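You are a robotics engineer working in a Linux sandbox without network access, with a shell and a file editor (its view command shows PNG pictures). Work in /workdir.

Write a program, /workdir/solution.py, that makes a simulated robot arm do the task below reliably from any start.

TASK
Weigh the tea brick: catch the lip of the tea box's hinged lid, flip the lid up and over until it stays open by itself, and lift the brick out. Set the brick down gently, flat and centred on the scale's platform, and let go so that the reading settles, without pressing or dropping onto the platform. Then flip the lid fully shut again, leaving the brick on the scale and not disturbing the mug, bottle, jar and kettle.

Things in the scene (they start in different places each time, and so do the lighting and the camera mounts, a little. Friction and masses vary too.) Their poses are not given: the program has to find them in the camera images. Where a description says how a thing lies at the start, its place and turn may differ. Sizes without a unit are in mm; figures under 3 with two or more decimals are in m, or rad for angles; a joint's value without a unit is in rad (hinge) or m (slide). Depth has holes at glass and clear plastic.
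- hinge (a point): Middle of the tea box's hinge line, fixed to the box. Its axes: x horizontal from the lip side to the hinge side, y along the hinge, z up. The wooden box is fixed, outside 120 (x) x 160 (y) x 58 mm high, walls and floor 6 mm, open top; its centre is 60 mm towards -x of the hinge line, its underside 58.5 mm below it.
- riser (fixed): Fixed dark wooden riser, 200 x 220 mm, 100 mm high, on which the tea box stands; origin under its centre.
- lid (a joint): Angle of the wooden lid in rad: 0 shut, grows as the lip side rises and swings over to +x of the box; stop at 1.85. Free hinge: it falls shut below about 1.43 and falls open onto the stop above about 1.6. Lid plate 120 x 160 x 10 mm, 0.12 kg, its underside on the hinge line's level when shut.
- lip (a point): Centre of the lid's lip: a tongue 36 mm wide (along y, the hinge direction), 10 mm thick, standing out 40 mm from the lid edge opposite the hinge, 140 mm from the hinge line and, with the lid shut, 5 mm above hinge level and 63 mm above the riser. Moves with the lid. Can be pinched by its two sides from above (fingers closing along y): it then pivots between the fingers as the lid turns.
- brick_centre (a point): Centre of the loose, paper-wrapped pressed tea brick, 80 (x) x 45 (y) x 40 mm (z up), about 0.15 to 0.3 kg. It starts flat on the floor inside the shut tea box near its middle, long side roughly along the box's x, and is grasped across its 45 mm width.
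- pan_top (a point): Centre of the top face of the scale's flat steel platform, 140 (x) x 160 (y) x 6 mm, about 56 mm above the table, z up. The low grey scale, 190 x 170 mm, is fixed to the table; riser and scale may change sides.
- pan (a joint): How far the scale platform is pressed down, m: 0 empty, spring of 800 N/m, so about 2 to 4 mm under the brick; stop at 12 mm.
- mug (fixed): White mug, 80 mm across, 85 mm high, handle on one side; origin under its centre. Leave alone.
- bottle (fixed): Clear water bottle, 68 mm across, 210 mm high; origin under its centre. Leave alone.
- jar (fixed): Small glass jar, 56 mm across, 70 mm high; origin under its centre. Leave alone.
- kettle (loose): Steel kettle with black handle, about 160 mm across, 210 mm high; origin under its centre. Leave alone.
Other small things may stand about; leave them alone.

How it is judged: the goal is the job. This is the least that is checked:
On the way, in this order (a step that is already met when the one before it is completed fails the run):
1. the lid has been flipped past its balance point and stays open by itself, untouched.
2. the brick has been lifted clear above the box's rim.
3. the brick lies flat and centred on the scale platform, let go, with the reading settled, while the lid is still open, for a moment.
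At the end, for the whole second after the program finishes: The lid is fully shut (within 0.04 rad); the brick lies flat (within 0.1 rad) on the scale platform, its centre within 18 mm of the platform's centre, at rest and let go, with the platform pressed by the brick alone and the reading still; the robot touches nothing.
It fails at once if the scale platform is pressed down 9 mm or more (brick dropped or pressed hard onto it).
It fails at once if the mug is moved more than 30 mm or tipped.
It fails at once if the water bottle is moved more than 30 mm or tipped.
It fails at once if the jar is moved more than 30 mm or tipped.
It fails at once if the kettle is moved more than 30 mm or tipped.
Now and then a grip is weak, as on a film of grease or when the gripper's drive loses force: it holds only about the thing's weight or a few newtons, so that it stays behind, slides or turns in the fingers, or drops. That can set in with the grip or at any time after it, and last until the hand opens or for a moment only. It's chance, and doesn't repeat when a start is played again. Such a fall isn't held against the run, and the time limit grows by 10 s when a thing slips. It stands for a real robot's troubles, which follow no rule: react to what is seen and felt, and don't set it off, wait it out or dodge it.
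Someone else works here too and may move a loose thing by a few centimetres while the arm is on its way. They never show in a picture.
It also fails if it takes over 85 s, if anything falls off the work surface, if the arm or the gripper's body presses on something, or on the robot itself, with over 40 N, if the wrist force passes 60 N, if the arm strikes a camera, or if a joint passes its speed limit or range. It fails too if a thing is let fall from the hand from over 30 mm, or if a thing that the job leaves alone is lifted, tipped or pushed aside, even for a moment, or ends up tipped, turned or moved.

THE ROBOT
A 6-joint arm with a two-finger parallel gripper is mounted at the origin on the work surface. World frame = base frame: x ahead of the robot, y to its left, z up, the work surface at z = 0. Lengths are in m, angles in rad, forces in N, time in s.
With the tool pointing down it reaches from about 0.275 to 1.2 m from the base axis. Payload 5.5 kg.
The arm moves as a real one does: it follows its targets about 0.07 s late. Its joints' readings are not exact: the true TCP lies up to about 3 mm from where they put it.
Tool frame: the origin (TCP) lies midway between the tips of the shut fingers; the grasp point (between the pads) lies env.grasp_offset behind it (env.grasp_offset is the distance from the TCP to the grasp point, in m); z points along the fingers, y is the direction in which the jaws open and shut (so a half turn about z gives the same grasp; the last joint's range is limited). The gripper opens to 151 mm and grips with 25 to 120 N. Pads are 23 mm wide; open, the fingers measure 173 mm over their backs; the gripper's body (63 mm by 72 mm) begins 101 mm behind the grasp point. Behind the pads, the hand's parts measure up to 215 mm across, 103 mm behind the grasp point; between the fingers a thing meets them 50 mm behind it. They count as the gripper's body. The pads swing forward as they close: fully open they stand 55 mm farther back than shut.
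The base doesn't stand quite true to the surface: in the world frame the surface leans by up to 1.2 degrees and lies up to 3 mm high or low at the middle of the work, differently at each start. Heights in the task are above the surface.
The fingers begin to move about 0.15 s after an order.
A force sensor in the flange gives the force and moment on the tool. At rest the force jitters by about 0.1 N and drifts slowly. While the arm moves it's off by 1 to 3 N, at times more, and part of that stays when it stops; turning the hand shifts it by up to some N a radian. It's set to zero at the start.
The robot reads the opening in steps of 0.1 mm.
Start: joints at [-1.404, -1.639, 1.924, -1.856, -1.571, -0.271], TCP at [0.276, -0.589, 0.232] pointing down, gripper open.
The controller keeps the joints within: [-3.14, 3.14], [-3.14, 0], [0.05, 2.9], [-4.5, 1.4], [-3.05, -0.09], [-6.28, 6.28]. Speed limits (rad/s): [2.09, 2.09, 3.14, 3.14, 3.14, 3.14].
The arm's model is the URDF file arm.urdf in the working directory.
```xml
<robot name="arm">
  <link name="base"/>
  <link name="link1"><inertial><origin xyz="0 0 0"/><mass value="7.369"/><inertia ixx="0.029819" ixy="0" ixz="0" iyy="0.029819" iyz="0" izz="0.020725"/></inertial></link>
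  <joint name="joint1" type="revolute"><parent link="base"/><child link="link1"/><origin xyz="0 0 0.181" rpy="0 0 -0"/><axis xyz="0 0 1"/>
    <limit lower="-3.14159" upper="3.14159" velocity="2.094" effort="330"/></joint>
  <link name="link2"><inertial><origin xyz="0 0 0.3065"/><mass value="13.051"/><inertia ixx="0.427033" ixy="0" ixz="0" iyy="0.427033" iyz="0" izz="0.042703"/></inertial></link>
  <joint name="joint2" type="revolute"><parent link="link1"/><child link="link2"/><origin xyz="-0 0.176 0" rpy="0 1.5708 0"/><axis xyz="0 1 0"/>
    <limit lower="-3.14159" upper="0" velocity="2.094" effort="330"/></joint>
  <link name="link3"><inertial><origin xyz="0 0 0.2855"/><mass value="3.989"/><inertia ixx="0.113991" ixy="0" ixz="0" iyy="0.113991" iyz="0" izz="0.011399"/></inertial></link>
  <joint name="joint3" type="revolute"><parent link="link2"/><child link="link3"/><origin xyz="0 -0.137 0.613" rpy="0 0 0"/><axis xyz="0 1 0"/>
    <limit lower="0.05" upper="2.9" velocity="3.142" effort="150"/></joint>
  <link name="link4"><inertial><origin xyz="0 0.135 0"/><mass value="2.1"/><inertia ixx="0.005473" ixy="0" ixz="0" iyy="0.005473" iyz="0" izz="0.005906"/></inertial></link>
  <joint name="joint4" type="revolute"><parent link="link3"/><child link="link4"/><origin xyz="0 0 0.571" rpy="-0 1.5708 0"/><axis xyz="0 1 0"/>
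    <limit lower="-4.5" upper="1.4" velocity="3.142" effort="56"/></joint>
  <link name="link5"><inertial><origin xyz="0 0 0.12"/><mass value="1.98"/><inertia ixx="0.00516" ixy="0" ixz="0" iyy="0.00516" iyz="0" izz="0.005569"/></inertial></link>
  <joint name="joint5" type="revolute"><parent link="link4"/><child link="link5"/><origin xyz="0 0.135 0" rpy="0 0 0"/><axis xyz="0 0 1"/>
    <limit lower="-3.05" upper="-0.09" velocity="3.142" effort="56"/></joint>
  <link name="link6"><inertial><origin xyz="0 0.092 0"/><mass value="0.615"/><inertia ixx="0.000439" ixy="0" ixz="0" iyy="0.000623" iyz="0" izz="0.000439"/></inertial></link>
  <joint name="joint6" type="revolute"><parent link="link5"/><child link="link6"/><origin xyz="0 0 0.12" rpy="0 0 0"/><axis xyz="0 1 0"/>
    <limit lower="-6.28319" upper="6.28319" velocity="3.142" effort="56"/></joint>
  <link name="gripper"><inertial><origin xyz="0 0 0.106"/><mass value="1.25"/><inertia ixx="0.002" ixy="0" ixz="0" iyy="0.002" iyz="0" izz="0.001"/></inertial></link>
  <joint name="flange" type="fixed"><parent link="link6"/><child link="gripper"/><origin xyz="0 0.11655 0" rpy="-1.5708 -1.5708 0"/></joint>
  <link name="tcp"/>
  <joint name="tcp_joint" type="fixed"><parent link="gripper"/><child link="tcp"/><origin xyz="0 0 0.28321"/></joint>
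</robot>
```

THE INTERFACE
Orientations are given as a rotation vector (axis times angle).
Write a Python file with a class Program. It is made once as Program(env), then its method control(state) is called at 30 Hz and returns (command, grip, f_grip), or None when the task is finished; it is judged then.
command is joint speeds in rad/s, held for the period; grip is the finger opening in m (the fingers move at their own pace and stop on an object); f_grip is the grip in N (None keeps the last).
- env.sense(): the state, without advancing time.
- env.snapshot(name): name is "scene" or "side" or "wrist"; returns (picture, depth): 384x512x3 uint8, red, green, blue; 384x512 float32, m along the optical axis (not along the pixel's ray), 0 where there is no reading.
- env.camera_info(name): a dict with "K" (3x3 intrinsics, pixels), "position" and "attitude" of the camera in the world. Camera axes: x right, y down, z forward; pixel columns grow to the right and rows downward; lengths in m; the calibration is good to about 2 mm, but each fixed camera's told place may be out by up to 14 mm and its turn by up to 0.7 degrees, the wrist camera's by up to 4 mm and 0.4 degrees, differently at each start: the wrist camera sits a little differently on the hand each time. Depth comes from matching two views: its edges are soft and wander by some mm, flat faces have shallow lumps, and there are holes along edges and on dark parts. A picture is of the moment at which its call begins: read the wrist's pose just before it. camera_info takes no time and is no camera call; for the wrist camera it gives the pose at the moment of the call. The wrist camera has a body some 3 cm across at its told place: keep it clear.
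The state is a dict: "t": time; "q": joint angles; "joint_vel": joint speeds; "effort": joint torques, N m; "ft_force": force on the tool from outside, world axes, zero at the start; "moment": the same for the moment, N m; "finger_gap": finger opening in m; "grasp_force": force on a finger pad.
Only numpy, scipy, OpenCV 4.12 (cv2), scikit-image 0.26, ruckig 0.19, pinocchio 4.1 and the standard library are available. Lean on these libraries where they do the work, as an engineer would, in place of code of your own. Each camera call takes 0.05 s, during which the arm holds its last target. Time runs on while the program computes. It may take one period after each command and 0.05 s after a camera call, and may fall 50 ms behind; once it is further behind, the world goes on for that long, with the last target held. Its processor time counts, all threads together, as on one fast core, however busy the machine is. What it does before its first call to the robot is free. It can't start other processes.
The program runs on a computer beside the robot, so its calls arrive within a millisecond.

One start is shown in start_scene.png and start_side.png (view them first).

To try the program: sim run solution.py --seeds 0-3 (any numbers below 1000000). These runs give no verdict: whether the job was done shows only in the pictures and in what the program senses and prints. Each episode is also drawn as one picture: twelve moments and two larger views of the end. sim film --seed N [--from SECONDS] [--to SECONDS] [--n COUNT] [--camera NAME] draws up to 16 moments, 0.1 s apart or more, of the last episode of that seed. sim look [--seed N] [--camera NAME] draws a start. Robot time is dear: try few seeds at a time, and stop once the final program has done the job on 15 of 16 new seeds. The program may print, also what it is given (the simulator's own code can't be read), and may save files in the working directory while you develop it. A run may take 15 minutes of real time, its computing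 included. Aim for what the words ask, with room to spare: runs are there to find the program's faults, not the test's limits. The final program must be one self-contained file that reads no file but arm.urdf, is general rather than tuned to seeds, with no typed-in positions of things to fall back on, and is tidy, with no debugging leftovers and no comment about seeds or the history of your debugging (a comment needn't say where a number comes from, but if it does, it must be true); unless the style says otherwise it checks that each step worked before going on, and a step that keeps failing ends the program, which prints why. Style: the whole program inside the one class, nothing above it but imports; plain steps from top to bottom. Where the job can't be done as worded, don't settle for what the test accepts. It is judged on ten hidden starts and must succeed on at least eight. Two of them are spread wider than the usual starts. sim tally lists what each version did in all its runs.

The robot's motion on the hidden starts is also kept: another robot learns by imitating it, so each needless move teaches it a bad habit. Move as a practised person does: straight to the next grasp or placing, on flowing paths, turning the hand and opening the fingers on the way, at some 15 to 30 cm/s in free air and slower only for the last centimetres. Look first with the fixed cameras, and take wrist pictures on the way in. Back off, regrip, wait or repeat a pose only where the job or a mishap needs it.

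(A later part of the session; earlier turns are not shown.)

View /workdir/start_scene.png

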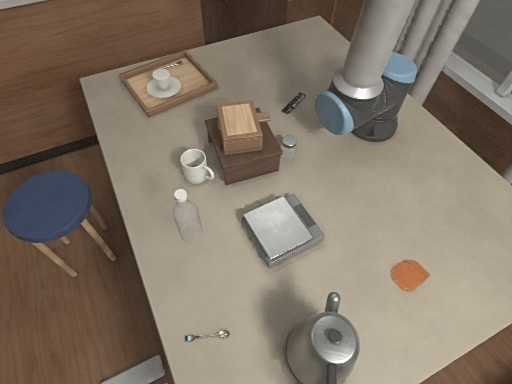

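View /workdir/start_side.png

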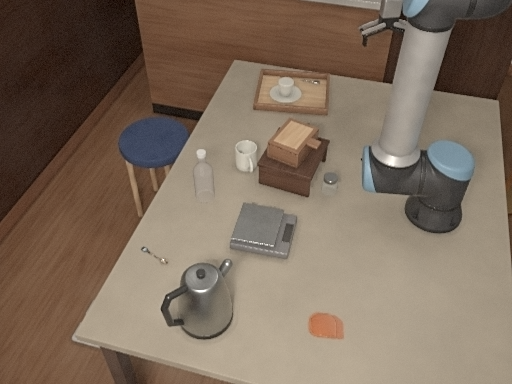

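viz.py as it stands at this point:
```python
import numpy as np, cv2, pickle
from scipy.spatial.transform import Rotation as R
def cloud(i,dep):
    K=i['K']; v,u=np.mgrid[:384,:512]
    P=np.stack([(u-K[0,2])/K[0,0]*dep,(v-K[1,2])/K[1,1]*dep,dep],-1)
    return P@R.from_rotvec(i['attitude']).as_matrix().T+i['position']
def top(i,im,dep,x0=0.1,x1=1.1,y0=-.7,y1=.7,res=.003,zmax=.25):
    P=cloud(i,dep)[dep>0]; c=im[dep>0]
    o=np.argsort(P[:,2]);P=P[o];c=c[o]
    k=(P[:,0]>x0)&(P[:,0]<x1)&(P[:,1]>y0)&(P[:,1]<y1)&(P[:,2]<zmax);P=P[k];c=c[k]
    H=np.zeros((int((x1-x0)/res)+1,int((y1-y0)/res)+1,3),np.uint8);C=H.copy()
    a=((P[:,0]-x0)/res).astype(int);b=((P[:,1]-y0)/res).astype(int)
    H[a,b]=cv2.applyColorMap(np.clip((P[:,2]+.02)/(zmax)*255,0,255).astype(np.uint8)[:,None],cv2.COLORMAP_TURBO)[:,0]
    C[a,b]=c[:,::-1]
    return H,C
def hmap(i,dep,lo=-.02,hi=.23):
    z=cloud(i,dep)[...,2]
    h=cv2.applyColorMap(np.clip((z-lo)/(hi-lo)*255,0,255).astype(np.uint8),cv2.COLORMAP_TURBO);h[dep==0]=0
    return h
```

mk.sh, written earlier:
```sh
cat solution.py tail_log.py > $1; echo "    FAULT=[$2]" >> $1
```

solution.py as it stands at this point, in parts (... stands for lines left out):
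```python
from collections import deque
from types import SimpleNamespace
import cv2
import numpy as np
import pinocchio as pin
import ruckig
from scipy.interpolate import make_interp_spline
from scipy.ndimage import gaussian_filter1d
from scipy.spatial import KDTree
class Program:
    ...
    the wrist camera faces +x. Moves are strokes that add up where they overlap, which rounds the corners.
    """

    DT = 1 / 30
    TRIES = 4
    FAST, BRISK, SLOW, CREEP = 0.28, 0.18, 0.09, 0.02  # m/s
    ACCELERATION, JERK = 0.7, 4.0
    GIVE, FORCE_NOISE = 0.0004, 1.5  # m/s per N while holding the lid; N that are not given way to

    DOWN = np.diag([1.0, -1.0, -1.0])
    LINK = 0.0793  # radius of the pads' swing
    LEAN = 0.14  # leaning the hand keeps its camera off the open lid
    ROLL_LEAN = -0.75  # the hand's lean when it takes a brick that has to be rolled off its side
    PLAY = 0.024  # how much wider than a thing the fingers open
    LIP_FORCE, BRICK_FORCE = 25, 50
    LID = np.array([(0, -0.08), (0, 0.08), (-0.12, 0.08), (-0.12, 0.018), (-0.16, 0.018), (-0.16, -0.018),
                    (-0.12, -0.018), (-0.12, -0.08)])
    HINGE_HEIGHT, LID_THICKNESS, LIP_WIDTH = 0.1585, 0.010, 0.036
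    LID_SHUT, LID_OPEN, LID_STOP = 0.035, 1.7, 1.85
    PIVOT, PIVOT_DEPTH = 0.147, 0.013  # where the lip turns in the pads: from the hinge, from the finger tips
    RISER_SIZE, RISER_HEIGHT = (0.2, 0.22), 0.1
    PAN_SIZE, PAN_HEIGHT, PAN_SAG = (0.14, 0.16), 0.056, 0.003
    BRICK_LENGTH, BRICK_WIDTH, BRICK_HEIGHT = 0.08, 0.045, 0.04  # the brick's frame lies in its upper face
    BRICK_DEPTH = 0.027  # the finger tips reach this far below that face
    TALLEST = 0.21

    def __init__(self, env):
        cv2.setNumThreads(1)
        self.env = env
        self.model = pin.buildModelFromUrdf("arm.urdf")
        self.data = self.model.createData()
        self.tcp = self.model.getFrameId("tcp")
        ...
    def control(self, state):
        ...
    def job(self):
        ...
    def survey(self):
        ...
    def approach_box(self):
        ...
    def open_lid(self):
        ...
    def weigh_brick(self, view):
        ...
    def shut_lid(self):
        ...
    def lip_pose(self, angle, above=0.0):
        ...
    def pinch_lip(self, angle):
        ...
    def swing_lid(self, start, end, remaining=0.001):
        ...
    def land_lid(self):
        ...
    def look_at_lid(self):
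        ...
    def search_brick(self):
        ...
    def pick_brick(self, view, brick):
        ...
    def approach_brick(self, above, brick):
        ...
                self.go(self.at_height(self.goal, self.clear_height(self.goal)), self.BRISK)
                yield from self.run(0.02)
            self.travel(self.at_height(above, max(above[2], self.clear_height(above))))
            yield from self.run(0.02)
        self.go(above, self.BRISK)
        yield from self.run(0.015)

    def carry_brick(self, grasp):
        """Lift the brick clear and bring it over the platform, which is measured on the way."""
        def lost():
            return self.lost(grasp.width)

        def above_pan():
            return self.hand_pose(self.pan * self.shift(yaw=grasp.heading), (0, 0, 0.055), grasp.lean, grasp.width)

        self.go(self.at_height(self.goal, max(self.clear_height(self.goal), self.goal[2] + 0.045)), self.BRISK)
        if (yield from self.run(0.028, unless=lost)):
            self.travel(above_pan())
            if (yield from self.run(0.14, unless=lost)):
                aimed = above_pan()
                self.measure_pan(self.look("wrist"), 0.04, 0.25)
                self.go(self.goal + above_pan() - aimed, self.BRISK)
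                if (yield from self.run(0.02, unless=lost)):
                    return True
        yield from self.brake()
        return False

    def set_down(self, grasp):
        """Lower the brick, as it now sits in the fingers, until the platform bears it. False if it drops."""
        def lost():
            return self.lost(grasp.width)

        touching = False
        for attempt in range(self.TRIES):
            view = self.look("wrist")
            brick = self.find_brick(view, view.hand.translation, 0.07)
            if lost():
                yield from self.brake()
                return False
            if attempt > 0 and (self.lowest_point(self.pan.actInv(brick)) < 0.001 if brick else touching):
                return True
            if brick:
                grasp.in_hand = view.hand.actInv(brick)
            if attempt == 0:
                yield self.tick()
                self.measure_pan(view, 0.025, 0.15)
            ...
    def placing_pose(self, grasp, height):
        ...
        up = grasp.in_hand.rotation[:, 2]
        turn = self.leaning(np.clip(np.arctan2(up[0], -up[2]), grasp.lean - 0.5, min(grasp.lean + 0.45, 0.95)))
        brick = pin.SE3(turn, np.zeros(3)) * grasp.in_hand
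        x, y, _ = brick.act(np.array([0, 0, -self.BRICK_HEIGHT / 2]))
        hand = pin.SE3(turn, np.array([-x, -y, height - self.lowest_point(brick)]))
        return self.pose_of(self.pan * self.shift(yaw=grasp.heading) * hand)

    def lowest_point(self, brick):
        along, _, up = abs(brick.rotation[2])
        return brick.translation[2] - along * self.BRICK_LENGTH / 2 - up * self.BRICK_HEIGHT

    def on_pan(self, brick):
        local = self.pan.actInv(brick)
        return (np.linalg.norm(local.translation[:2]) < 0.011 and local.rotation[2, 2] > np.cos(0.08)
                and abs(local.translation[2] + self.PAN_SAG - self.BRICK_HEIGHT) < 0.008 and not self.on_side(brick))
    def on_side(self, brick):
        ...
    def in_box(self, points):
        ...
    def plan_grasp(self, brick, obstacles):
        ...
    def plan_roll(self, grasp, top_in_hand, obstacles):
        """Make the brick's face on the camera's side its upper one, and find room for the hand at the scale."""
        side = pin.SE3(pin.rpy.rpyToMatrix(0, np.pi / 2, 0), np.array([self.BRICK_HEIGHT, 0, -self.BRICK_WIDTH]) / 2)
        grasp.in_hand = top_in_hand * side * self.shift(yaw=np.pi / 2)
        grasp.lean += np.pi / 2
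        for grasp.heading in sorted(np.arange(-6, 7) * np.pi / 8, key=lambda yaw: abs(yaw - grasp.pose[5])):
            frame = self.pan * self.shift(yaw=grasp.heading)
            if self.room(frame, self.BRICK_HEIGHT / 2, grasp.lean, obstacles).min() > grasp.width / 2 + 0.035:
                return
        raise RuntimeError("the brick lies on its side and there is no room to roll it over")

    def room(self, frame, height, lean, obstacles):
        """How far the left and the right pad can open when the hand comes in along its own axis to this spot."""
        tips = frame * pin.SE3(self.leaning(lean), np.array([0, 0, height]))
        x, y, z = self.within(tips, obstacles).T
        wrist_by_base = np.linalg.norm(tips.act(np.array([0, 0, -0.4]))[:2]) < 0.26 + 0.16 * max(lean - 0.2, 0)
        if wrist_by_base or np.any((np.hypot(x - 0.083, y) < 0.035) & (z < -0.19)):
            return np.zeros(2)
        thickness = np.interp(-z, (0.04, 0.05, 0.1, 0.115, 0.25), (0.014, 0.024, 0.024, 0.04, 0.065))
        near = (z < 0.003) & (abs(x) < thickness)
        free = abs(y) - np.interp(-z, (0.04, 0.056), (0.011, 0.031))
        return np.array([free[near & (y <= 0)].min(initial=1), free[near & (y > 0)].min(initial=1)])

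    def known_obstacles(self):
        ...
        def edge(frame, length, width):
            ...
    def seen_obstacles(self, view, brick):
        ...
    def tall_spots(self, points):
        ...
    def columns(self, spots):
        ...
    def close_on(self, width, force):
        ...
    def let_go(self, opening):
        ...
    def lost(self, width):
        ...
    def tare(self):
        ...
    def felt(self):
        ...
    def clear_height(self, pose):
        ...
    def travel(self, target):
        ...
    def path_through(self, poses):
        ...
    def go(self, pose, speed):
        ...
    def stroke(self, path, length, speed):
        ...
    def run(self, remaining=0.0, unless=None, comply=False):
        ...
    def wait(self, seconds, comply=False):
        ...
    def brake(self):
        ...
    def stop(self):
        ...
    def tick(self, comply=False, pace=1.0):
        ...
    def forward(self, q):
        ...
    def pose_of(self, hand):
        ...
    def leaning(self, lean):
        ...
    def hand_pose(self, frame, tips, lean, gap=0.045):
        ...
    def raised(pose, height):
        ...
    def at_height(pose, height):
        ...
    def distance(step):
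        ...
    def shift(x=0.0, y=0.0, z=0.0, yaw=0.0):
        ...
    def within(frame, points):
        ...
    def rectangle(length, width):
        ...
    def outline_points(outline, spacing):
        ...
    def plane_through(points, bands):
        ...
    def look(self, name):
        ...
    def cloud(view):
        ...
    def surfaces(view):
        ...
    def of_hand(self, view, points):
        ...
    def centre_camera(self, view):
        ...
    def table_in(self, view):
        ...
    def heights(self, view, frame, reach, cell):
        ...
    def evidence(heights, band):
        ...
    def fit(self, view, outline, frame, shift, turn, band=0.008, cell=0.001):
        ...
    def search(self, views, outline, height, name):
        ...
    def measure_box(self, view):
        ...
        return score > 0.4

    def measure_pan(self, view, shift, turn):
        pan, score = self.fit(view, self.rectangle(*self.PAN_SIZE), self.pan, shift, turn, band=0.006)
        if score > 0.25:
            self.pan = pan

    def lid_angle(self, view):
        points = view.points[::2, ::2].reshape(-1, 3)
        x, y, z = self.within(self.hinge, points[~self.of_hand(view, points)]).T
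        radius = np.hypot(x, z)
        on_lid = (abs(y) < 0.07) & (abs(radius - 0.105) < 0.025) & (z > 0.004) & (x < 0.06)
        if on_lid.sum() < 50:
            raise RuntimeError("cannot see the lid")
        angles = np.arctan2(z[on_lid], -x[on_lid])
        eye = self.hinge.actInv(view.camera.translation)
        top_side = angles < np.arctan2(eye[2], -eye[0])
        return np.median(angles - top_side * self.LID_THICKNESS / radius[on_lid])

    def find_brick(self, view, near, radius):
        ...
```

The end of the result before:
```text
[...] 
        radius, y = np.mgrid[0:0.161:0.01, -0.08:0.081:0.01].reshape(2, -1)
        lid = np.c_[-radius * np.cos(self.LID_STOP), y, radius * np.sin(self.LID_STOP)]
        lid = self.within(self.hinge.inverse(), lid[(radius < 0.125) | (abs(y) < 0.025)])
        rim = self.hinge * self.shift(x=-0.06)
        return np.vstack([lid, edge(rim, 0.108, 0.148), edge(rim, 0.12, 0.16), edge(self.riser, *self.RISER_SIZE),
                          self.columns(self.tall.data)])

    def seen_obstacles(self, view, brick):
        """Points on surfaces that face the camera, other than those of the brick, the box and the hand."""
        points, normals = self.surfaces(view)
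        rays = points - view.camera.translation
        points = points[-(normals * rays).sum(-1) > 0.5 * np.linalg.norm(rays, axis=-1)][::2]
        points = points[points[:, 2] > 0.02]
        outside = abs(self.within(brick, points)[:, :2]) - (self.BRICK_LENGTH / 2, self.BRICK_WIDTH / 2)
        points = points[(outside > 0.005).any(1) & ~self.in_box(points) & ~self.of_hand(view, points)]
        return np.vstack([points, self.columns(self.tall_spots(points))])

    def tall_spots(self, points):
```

```bash
cd /workdir; python3 - <<'E'
s=open('solution.py').read()
def rep(a,b):
    global s
    assert s.count(a)==1,a
    s=s.replace(a,b)
def between(a,b,new):
    global s
    i=s.index(a);j=s.index(b,i);s=s[:i]+new+s[j:]
between('    def carry_brick(','            if attempt == 0:','''    def carry_brick(self, grasp):
        """Lift the brick clear and bring it over the platform, looking at both on the way. False if it drops."""
        def lost():
            return self.lost(grasp.width)

        self.go(self.at_height(self.goal, max(self.clear_height(self.goal), self.goal[2] + 0.045)), self.BRISK)
        if (yield from self.run(0.028, unless=lost)):
            self.travel(self.placing_pose(grasp, 0.042))
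            if (yield from self.run(0.14, unless=lost)):
                view = self.look("wrist")
                self.measure_pan(view, 0.04, 0.25)
                if not grasp.rolls:
                    self.measure_grasp(view, grasp)
                self.go(self.placing_pose(grasp, 0.042), self.BRISK)
                if (yield from self.run(0.02, unless=lost)):
                    return True
        yield from self.brake()
        return False

    def set_down(self, grasp):
        """Lower the brick, as it now sits in the fingers, until the platform bears it. False if it drops."""
        def lost():
            return self.lost(grasp.width)

        touching = False
        for attempt in range(self.TRIES):
            view = self.look("wrist")
            brick = self.measure_grasp(view, grasp)
            if lost() or (not brick and self.state["grasp_force"] < 1):
                yield from self.brake()
                return False
            if attempt > 0 and (self.lowest_point(self.pan.actInv(brick)) < 0.001 if brick else touching):
                return True
''')
rep('''    def lid_angle(''','''    def measure_grasp(self, view, grasp):
        """Note how the brick sits in the fingers. Returns the brick, or None if it is not seen there."""
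        brick = self.find_brick(view, view.hand.translation, 0.07)
        if not brick or np.linalg.norm(brick.translation - view.hand.translation) > 0.045:
            return None
        grasp.in_hand = view.hand.actInv(brick)
        return brick

    def lid_angle(''')
rep('''        for grasp.heading in sorted(np.arange(-6, 7) * np.pi / 8, key=lambda yaw: abs(yaw - grasp.pose[5])):
            frame = self.pan * self.shift(yaw=grasp.heading)
            if self.room(frame, self.BRICK_HEIGHT / 2, grasp.lean, obstacles).min() > grasp.width / 2 + 0.035:
                return
''','''        for heading in sorted(np.arange(-6, 7) * np.pi / 8, key=lambda yaw: abs(yaw - grasp.pose[5])):
            frame = self.pan * self.shift(yaw=heading)
            if self.room(frame, self.BRICK_HEIGHT / 2, grasp.lean, obstacles).min() > grasp.width / 2 + 0.035:
                grasp.heading = heading
                return
''')
rep('''        if wrist_by_base or np.any((np.hypot(x - 0.083, y) < 0.035) & (z < -0.19)):
            return np.zeros(2)
''','''        camera_blocked = np.any((np.hypot(x - 0.083, y) < 0.035) & (z < -0.19))
        if wrist_by_base or camera_blocked:
            return np.zeros(2)
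        # Pads, links and body get thicker (x) and stand farther out from the pads' faces (y) towards the wrist.
''')
rep('# m/s per N while holding the lid; N that are not given way to','# giving way to a force: m/s per N; N that are ignored')
rep('''    TALLEST = 0.21
''','''    TALLEST = 0.21  # bottle and kettle
''')
rep('''    def lowest_point(self, brick):
''','''    def lowest_point(self, brick):
        """The height of the brick's lowest corner, in the coordinates in which its frame is given."""
''')
rep('''        along, _, up = abs(brick.rotation[2])
        return brick.translation[2] - along * self.BRICK_LENGTH / 2 - up * self.BRICK_HEIGHT
''','''        return brick.translation[2] - abs(brick.rotation[2]) @ (self.BRICK_LENGTH / 2, self.BRICK_WIDTH / 2,
                                                               self.BRICK_HEIGHT)
''')
open('solution.py','w').write(s)
E
sh mk.sh devA.py "lambda s: s.hold()=='brick' and abs(s.rel()[1])>.13"
sh mk.sh devB.py "lambda s: s.hold()=='lid' and s.rel()[0]>-.035, lambda s: s.hold()=='brick' and abs(s.rel()[1])>(.02 if s.hinge.translation[1]>0 else .06)"
sim run devA.py --seeds 18-18 | grep -v drawn; sim run devB.py --seeds 22-22 | grep -v drawn
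```

```text
seed 18: ran (29.12 s)
  peaks (forces smoothed over 0.04 s; joint_speed as a share of its limit): {'wrist_N': 11.32, 'joint_speed': 0.35}
  printed:
    data/run_6051740641.pkl
      box [ 0.501 -0.258 -0.04 ] pan [0.6   0.265 0.04 ]
      t 5.5 lid 1.850
      t 5.5 brick [-55.6  13.4 -12.8] [ 0.01 -0.    0.05]
         w 0.045 open 0.069 lean 0.14 head 0.00 yaw 0.09
      t 6.1 brick [-55.   13.1 -13.6] [0.   0.   0.08]
         w 0.045 open 0.069 lean 0.14 head 0.00 yaw 0.11
      FAULT 0 at 8.6
    The brick is not in the hand.
      t 11.8 brick [ -32.8  148.6 -114.4] [0.01 0.01 0.05]
         w 0.080 open 0.104 lean 0.82 head 1.57 yaw 1.66
      on pan [ 0.1 -0.4 36.4] tilt 0.006
      t 27.8 lid -0.003
    The brick is on the scale and the lid is shut.
1 run
seed 22: ran (31.7 s)
  peaks (forces smoothed over 0.04 s; joint_speed as a share of its limit): {'wrist_N': 33.13, 'joint_speed': 0.52}
  printed:
    data/run_6085676854.pkl
      box [ 0.632 -0.079  0.08 ] pan [0.562 0.186 0.224]
      FAULT 0 at 4.8
      t 6.3 lid 0.004
    The lid did not stay open (0.00 rad).
      t 10.7 lid 1.846
      t 10.7 brick [-62.1  -8.1 -13.1] [-0.01  0.   -0.05]
         w 0.045 open 0.069 lean 0.14 head 0.00 yaw -0.01
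      t 11.3 brick [-62.   -8.2 -13.5] [-0.   0.   3.1]
         w 0.045 open 0.069 lean 0.14 head 0.00 yaw 0.01
      FAULT 1 at 13.5
    The brick is not in the hand.
      t 15.3 brick [ -63.5  131.3 -118.9] [0.01 0.01 2.98]
         w 0.080 open 0.104 lean 0.40 head 0.00 yaw -1.68
      t 18.0 brick [ -62.6  130.7 -118.3] [ 0.   -0.    3.01]
         w 0.080 open 0.104 lean 0.40 head 0.00 yaw -1.65
      on pan [-0.1 -0.2 36.7] tilt 0.001
      t 30.4 lid -0.002
    The brick is on the scale and the lid is shut.
1 run
```

```bash
cd /workdir; python3 -c "
from viz import *
log,pics=pickle.load(open('data/run_6085676854.pkl','rb'))
for l in log:
    if np.linalg.norm(l[0]['ft_force'])>16: print(round(l[0]['t'],2),l[0]['ft_force'].round(1),l[0]['finger_gap'],round(l[0]['grasp_force']),l[1].round(3))"
sim run solution.py --seeds 100-115
```

```text
7.9 [-5.7  8.7 14.8] 0.035019999999999996 25 [ 0.5   -0.105  0.149 -0.007  0.007  0.045]
19.67 [  3.9  -6.  -21.5] 0.078692 64 [ 0.577  0.024  0.064 -0.01  -0.411 -1.65 ]
19.7 [ 10.7  -5.3 -39.8] 0.07858899999999999 68 [ 0.577  0.024  0.07  -0.01  -0.411 -1.65 ]
29.38 [-8.5  2.7 16.7] 0.035123 28 [ 0.498 -0.105  0.144 -0.007  0.008  0.045]
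seed 100: ran (20.95 s)
  peaks (forces smoothed over 0.04 s; joint_speed as a share of its limit): {'wrist_N': 15.42, 'joint_speed': 0.34}
  printed:
    The brick is on the scale and the lid is shut.
seed 101: ran (20.12 s)
  peaks (forces smoothed over 0.04 s; joint_speed as a share of its limit): {'wrist_N': 13.85, 'joint_speed': 0.26}
  printed:
    The brick is on the scale and the lid is shut.
seed 102: ran (22.22 s)
  peaks (forces smoothed over 0.04 s; joint_speed as a share of its limit): {'wrist_N': 20.19, 'joint_speed': 0.36}
  printed:
    The brick is on the scale and the lid is shut.
seed 103: ran (19.58 s)
  peaks (forces smoothed over 0.04 s; joint_speed as a share of its limit): {'wrist_N': 14.1, 'joint_speed': 0.31}
  printed:
    The brick is on the scale and the lid is shut.
seed 104: ran (20.85 s)
  peaks (forces smoothed over 0.04 s; joint_speed as a share of its limit): {'wrist_N': 13.37, 'joint_speed': 0.35}
  printed:
    The brick is on the scale and the lid is shut.
seed 105: ran (21.32 s)
  peaks (forces smoothed over 0.04 s; joint_speed as a share of its limit): {'wrist_N': 18.54, 'joint_speed': 0.4}
  printed:
    The brick is on the scale and the lid is shut.
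seed 106: ran (19.92 s)
  peaks (forces smoothed over 0.04 s; joint_speed as a share of its limit): {'wrist_N': 12.97, 'joint_speed': 0.3}
  printed:
    The brick is on the scale and the lid is shut.
seed 107: ran (21.05 s)
  peaks (forces smoothed over 0.04 s; joint_speed as a share of its limit): {'wrist_N': 16.33, 'joint_speed': 0.38}
  printed:
    The brick is on the scale and the lid is shut.
seed 108: ran (22.08 s)
  peaks (forces smoothed over 0.04 s; joint_speed as a share of its limit): {'wrist_N': 14.3, 'joint_speed': 0.44}
  printed:
    The brick is on the scale and the lid is shut.
seed 109: ran (20.88 s)
  peaks (forces smoothed over 0.04 s; joint_speed as a share of its limit): {'wrist_N': 17.35, 'joint_speed': 0.3}
  printed:
    The brick is on the scale and the lid is shut.
seed 110: ran (20.85 s)
  peaks (forces smoothed over 0.04 s; joint_speed as a share of its limit): {'wrist_N': 10.71, 'joint_speed': 0.26}
  printed:
    The brick is on the scale and the lid is shut.
seed 111: ran (20.42 s)
  peaks (forces smoothed over 0.04 s; joint_speed as a share of its limit): {'wrist_N': 17.85, 'joint_speed': 0.33}
  printed:
    The brick is on the scale and the lid is shut.
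seed 112: ran (20.65 s)
  peaks (forces smoothed over 0.04 s; joint_speed as a share of its limit): {'wrist_N': 16.56, 'joint_speed': 0.31}
  printed:
    The brick is on the scale and the lid is shut.
seed 113: ran (21.05 s)
  peaks (forces smoothed over 0.04 s; joint_speed as a share of its limit): {'wrist_N': 15.77, 'joint_speed': 0.3}
  printed:
    The brick is on the scale and the lid is shut.
seed 114: ran (19.48 s)
  peaks (forces smoothed over 0.04 s; joint_speed as a share of its limit): {'wrist_N': 15.02, 'joint_speed': 0.31}
  printed:
    The brick is on the scale and the lid is shut.
seed 115: ran (19.15 s)
  peaks (forces smoothed over 0.04 s; joint_speed as a share of its limit): {'wrist_N': 18.83, 'joint_speed': 0.32}
  printed:
    The brick is on the scale and the lid is shut.
seed 100 drawn, picture: /workdir/pics/film_59_100.png
seed 101 drawn, picture: /workdir/pics/film_59_101.png
seed 102 drawn, picture: /workdir/pics/film_59_102.png
seed 103 drawn, picture: /workdir/pics/film_59_103.png
seed 104 drawn, picture: /workdir/pics/film_59_104.png
seed 105 drawn, picture: /workdir/pics/film_59_105.png
seed 106 drawn, picture: /workdir/pics/film_59_106.png
seed 107 drawn, picture: /workdir/pics/film_59_107.png
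seed 108 drawn, picture: /workdir/pics/film_59_108.png
seed 109 drawn, picture: /workdir/pics/film_59_109.png
seed 110 drawn, picture: /workdir/pics/film_59_110.png
seed 111 drawn, picture: /workdir/pics/film_59_111.png
seed 112 drawn, picture: /workdir/pics/film_59_112.png
seed 113 drawn, picture: /workdir/pics/film_59_113.png
seed 114 drawn, picture: /workdir/pics/film_59_114.png
seed 115 drawn, picture: /workdir/pics/film_59_115.png
16 run
```

```bash
cd /workdir; python3 -c "
import cv2,numpy as np
T=[]
for s in range(100,116):
    im=cv2.imread(f'pics/film_59_{s}.png');c=im[675+70:675+400,600+90:600+490].copy();cv2.putText(c,str(s),(3,18),0,.6,(0,255,255),2);T.append(c)
cv2.imwrite('m.png',np.vstack([np.hstack(T[i:i+4]) for i in range(0,16,4)]))"; sim tally | tail -25; awk 'length>120' solution.py; grep -n -i -E "seed|debug|todo" solution.py; wc -l solution.py
```

View /workdir/m.png

View /workdir/pics/film_59_102.png

```text
versions 1-1: 8 runs
version 2, probe2.py: 2 runs, on seeds 0-1; peak wrist force 8 N, highest fall 0 mm, largest shift of a thing to be left alone 0 mm
version 3, dev.py: 2 runs, on seeds 0-1; peak wrist force 19 N, highest fall 0 mm, largest shift of a thing to be left alone 0 mm
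version 4, dev.py: 4 runs, on seeds 2-5; peak wrist force 37 N, highest fall 0 mm, largest shift of a thing to be left alone 0 mm
version 5, dev.py: 12 runs, on seeds 5-16; peak wrist force 26 N, highest fall 0 mm, largest shift of a thing to be left alone 0 mm
version 6, devA.py: 2 runs, on seeds 16-17; peak wrist force 35 N, highest fall 174 mm, largest shift of a thing to be left alone 0 mm
version 7, devA.py: 4 runs, on seeds 16-19; peak wrist force 46 N, highest fall 206 mm, largest shift of a thing to be left alone 0 mm
version 8, devA.py: 1 runs, on seeds 16; peak wrist force 16 N, highest fall 206 mm, largest shift of a thing to be left alone 0 mm
version 9, devB.py: 3 runs, on seeds 20-22; peak wrist force 16 N, highest fall 79 mm, largest shift of a thing to be left alone 0 mm
version 10, devC.py: 3 runs, on seeds 23-25; peak wrist force 13 N, highest fall 63 mm, largest shift of a thing to be left alone 0 mm
version 11, devA.py: 1 runs, on seeds 18; peak wrist force 11 N, highest fall 173 mm, largest shift of a thing to be left alone 0 mm
version 12, devB.py: 1 runs, on seeds 22; peak wrist force 33 N, highest fall 60 mm, largest shift of a thing to be left alone 0 mm
version 13, solution.py as it stands: 16 runs, on seeds 100-115; peak wrist force 20 N, highest fall 0 mm, largest shift of a thing to be left alone 0 mm
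795 solution.py
```

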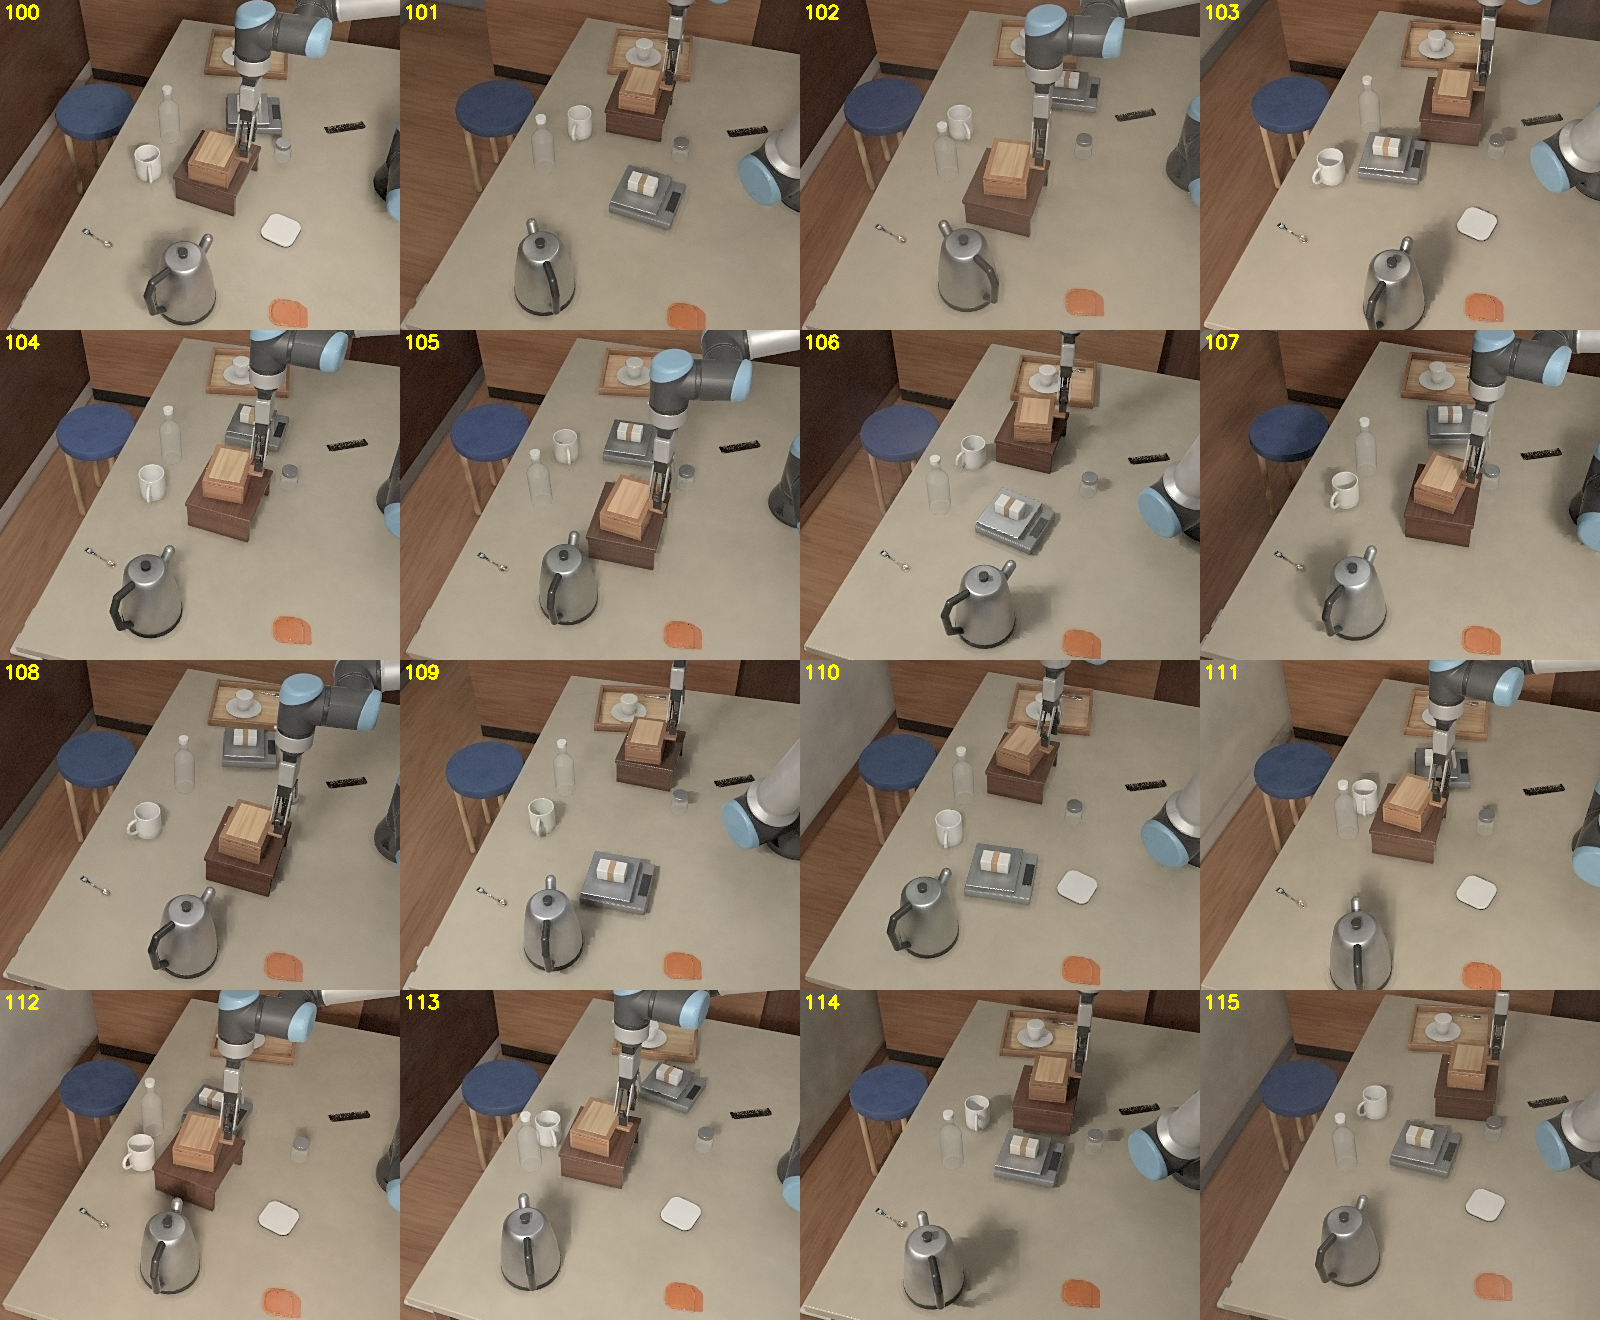

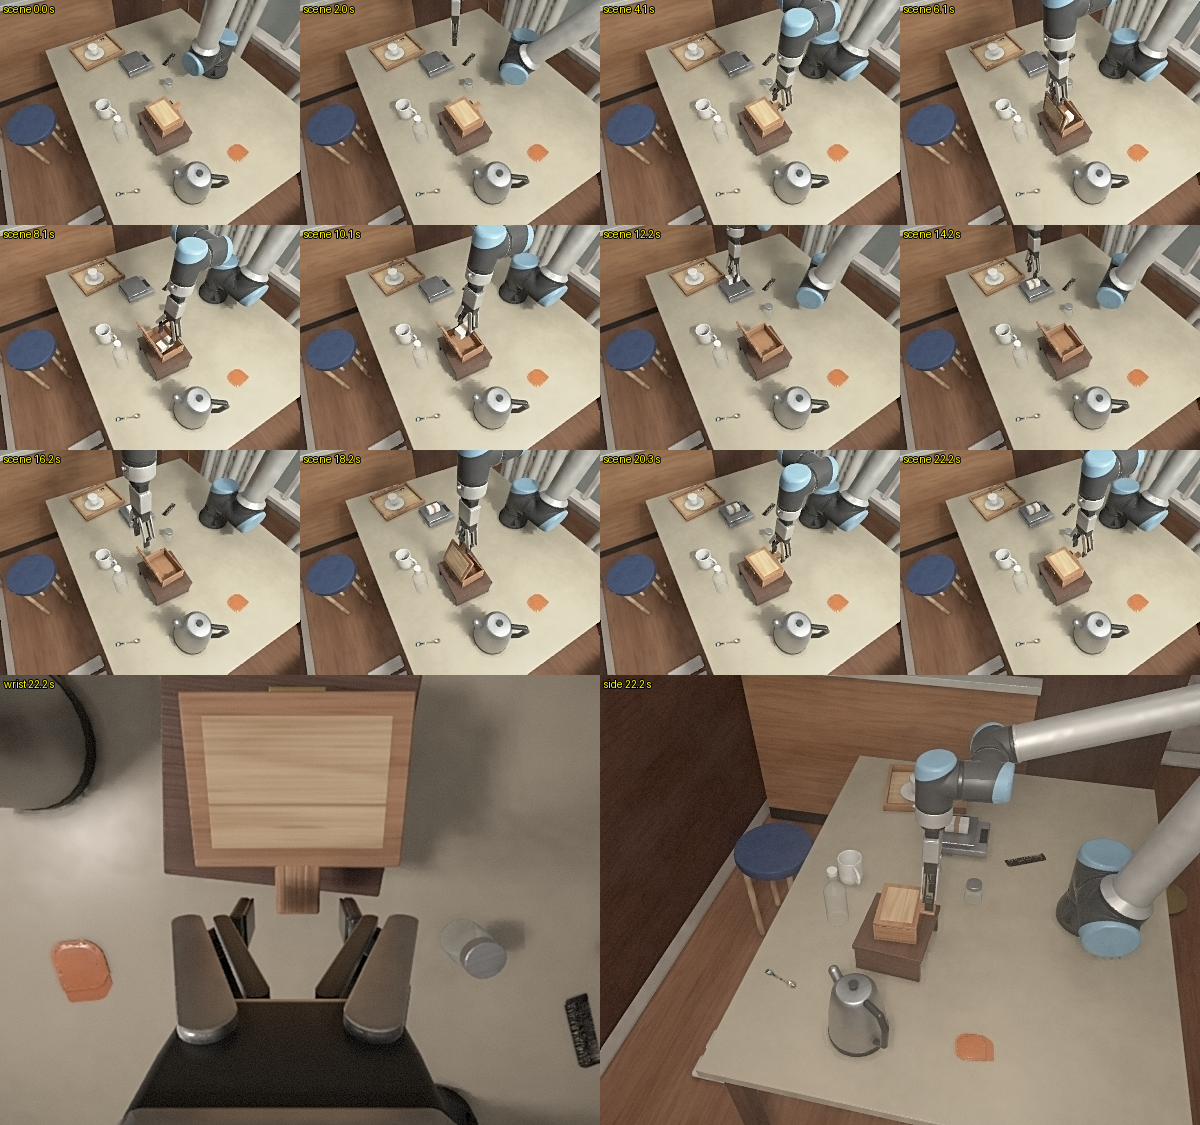

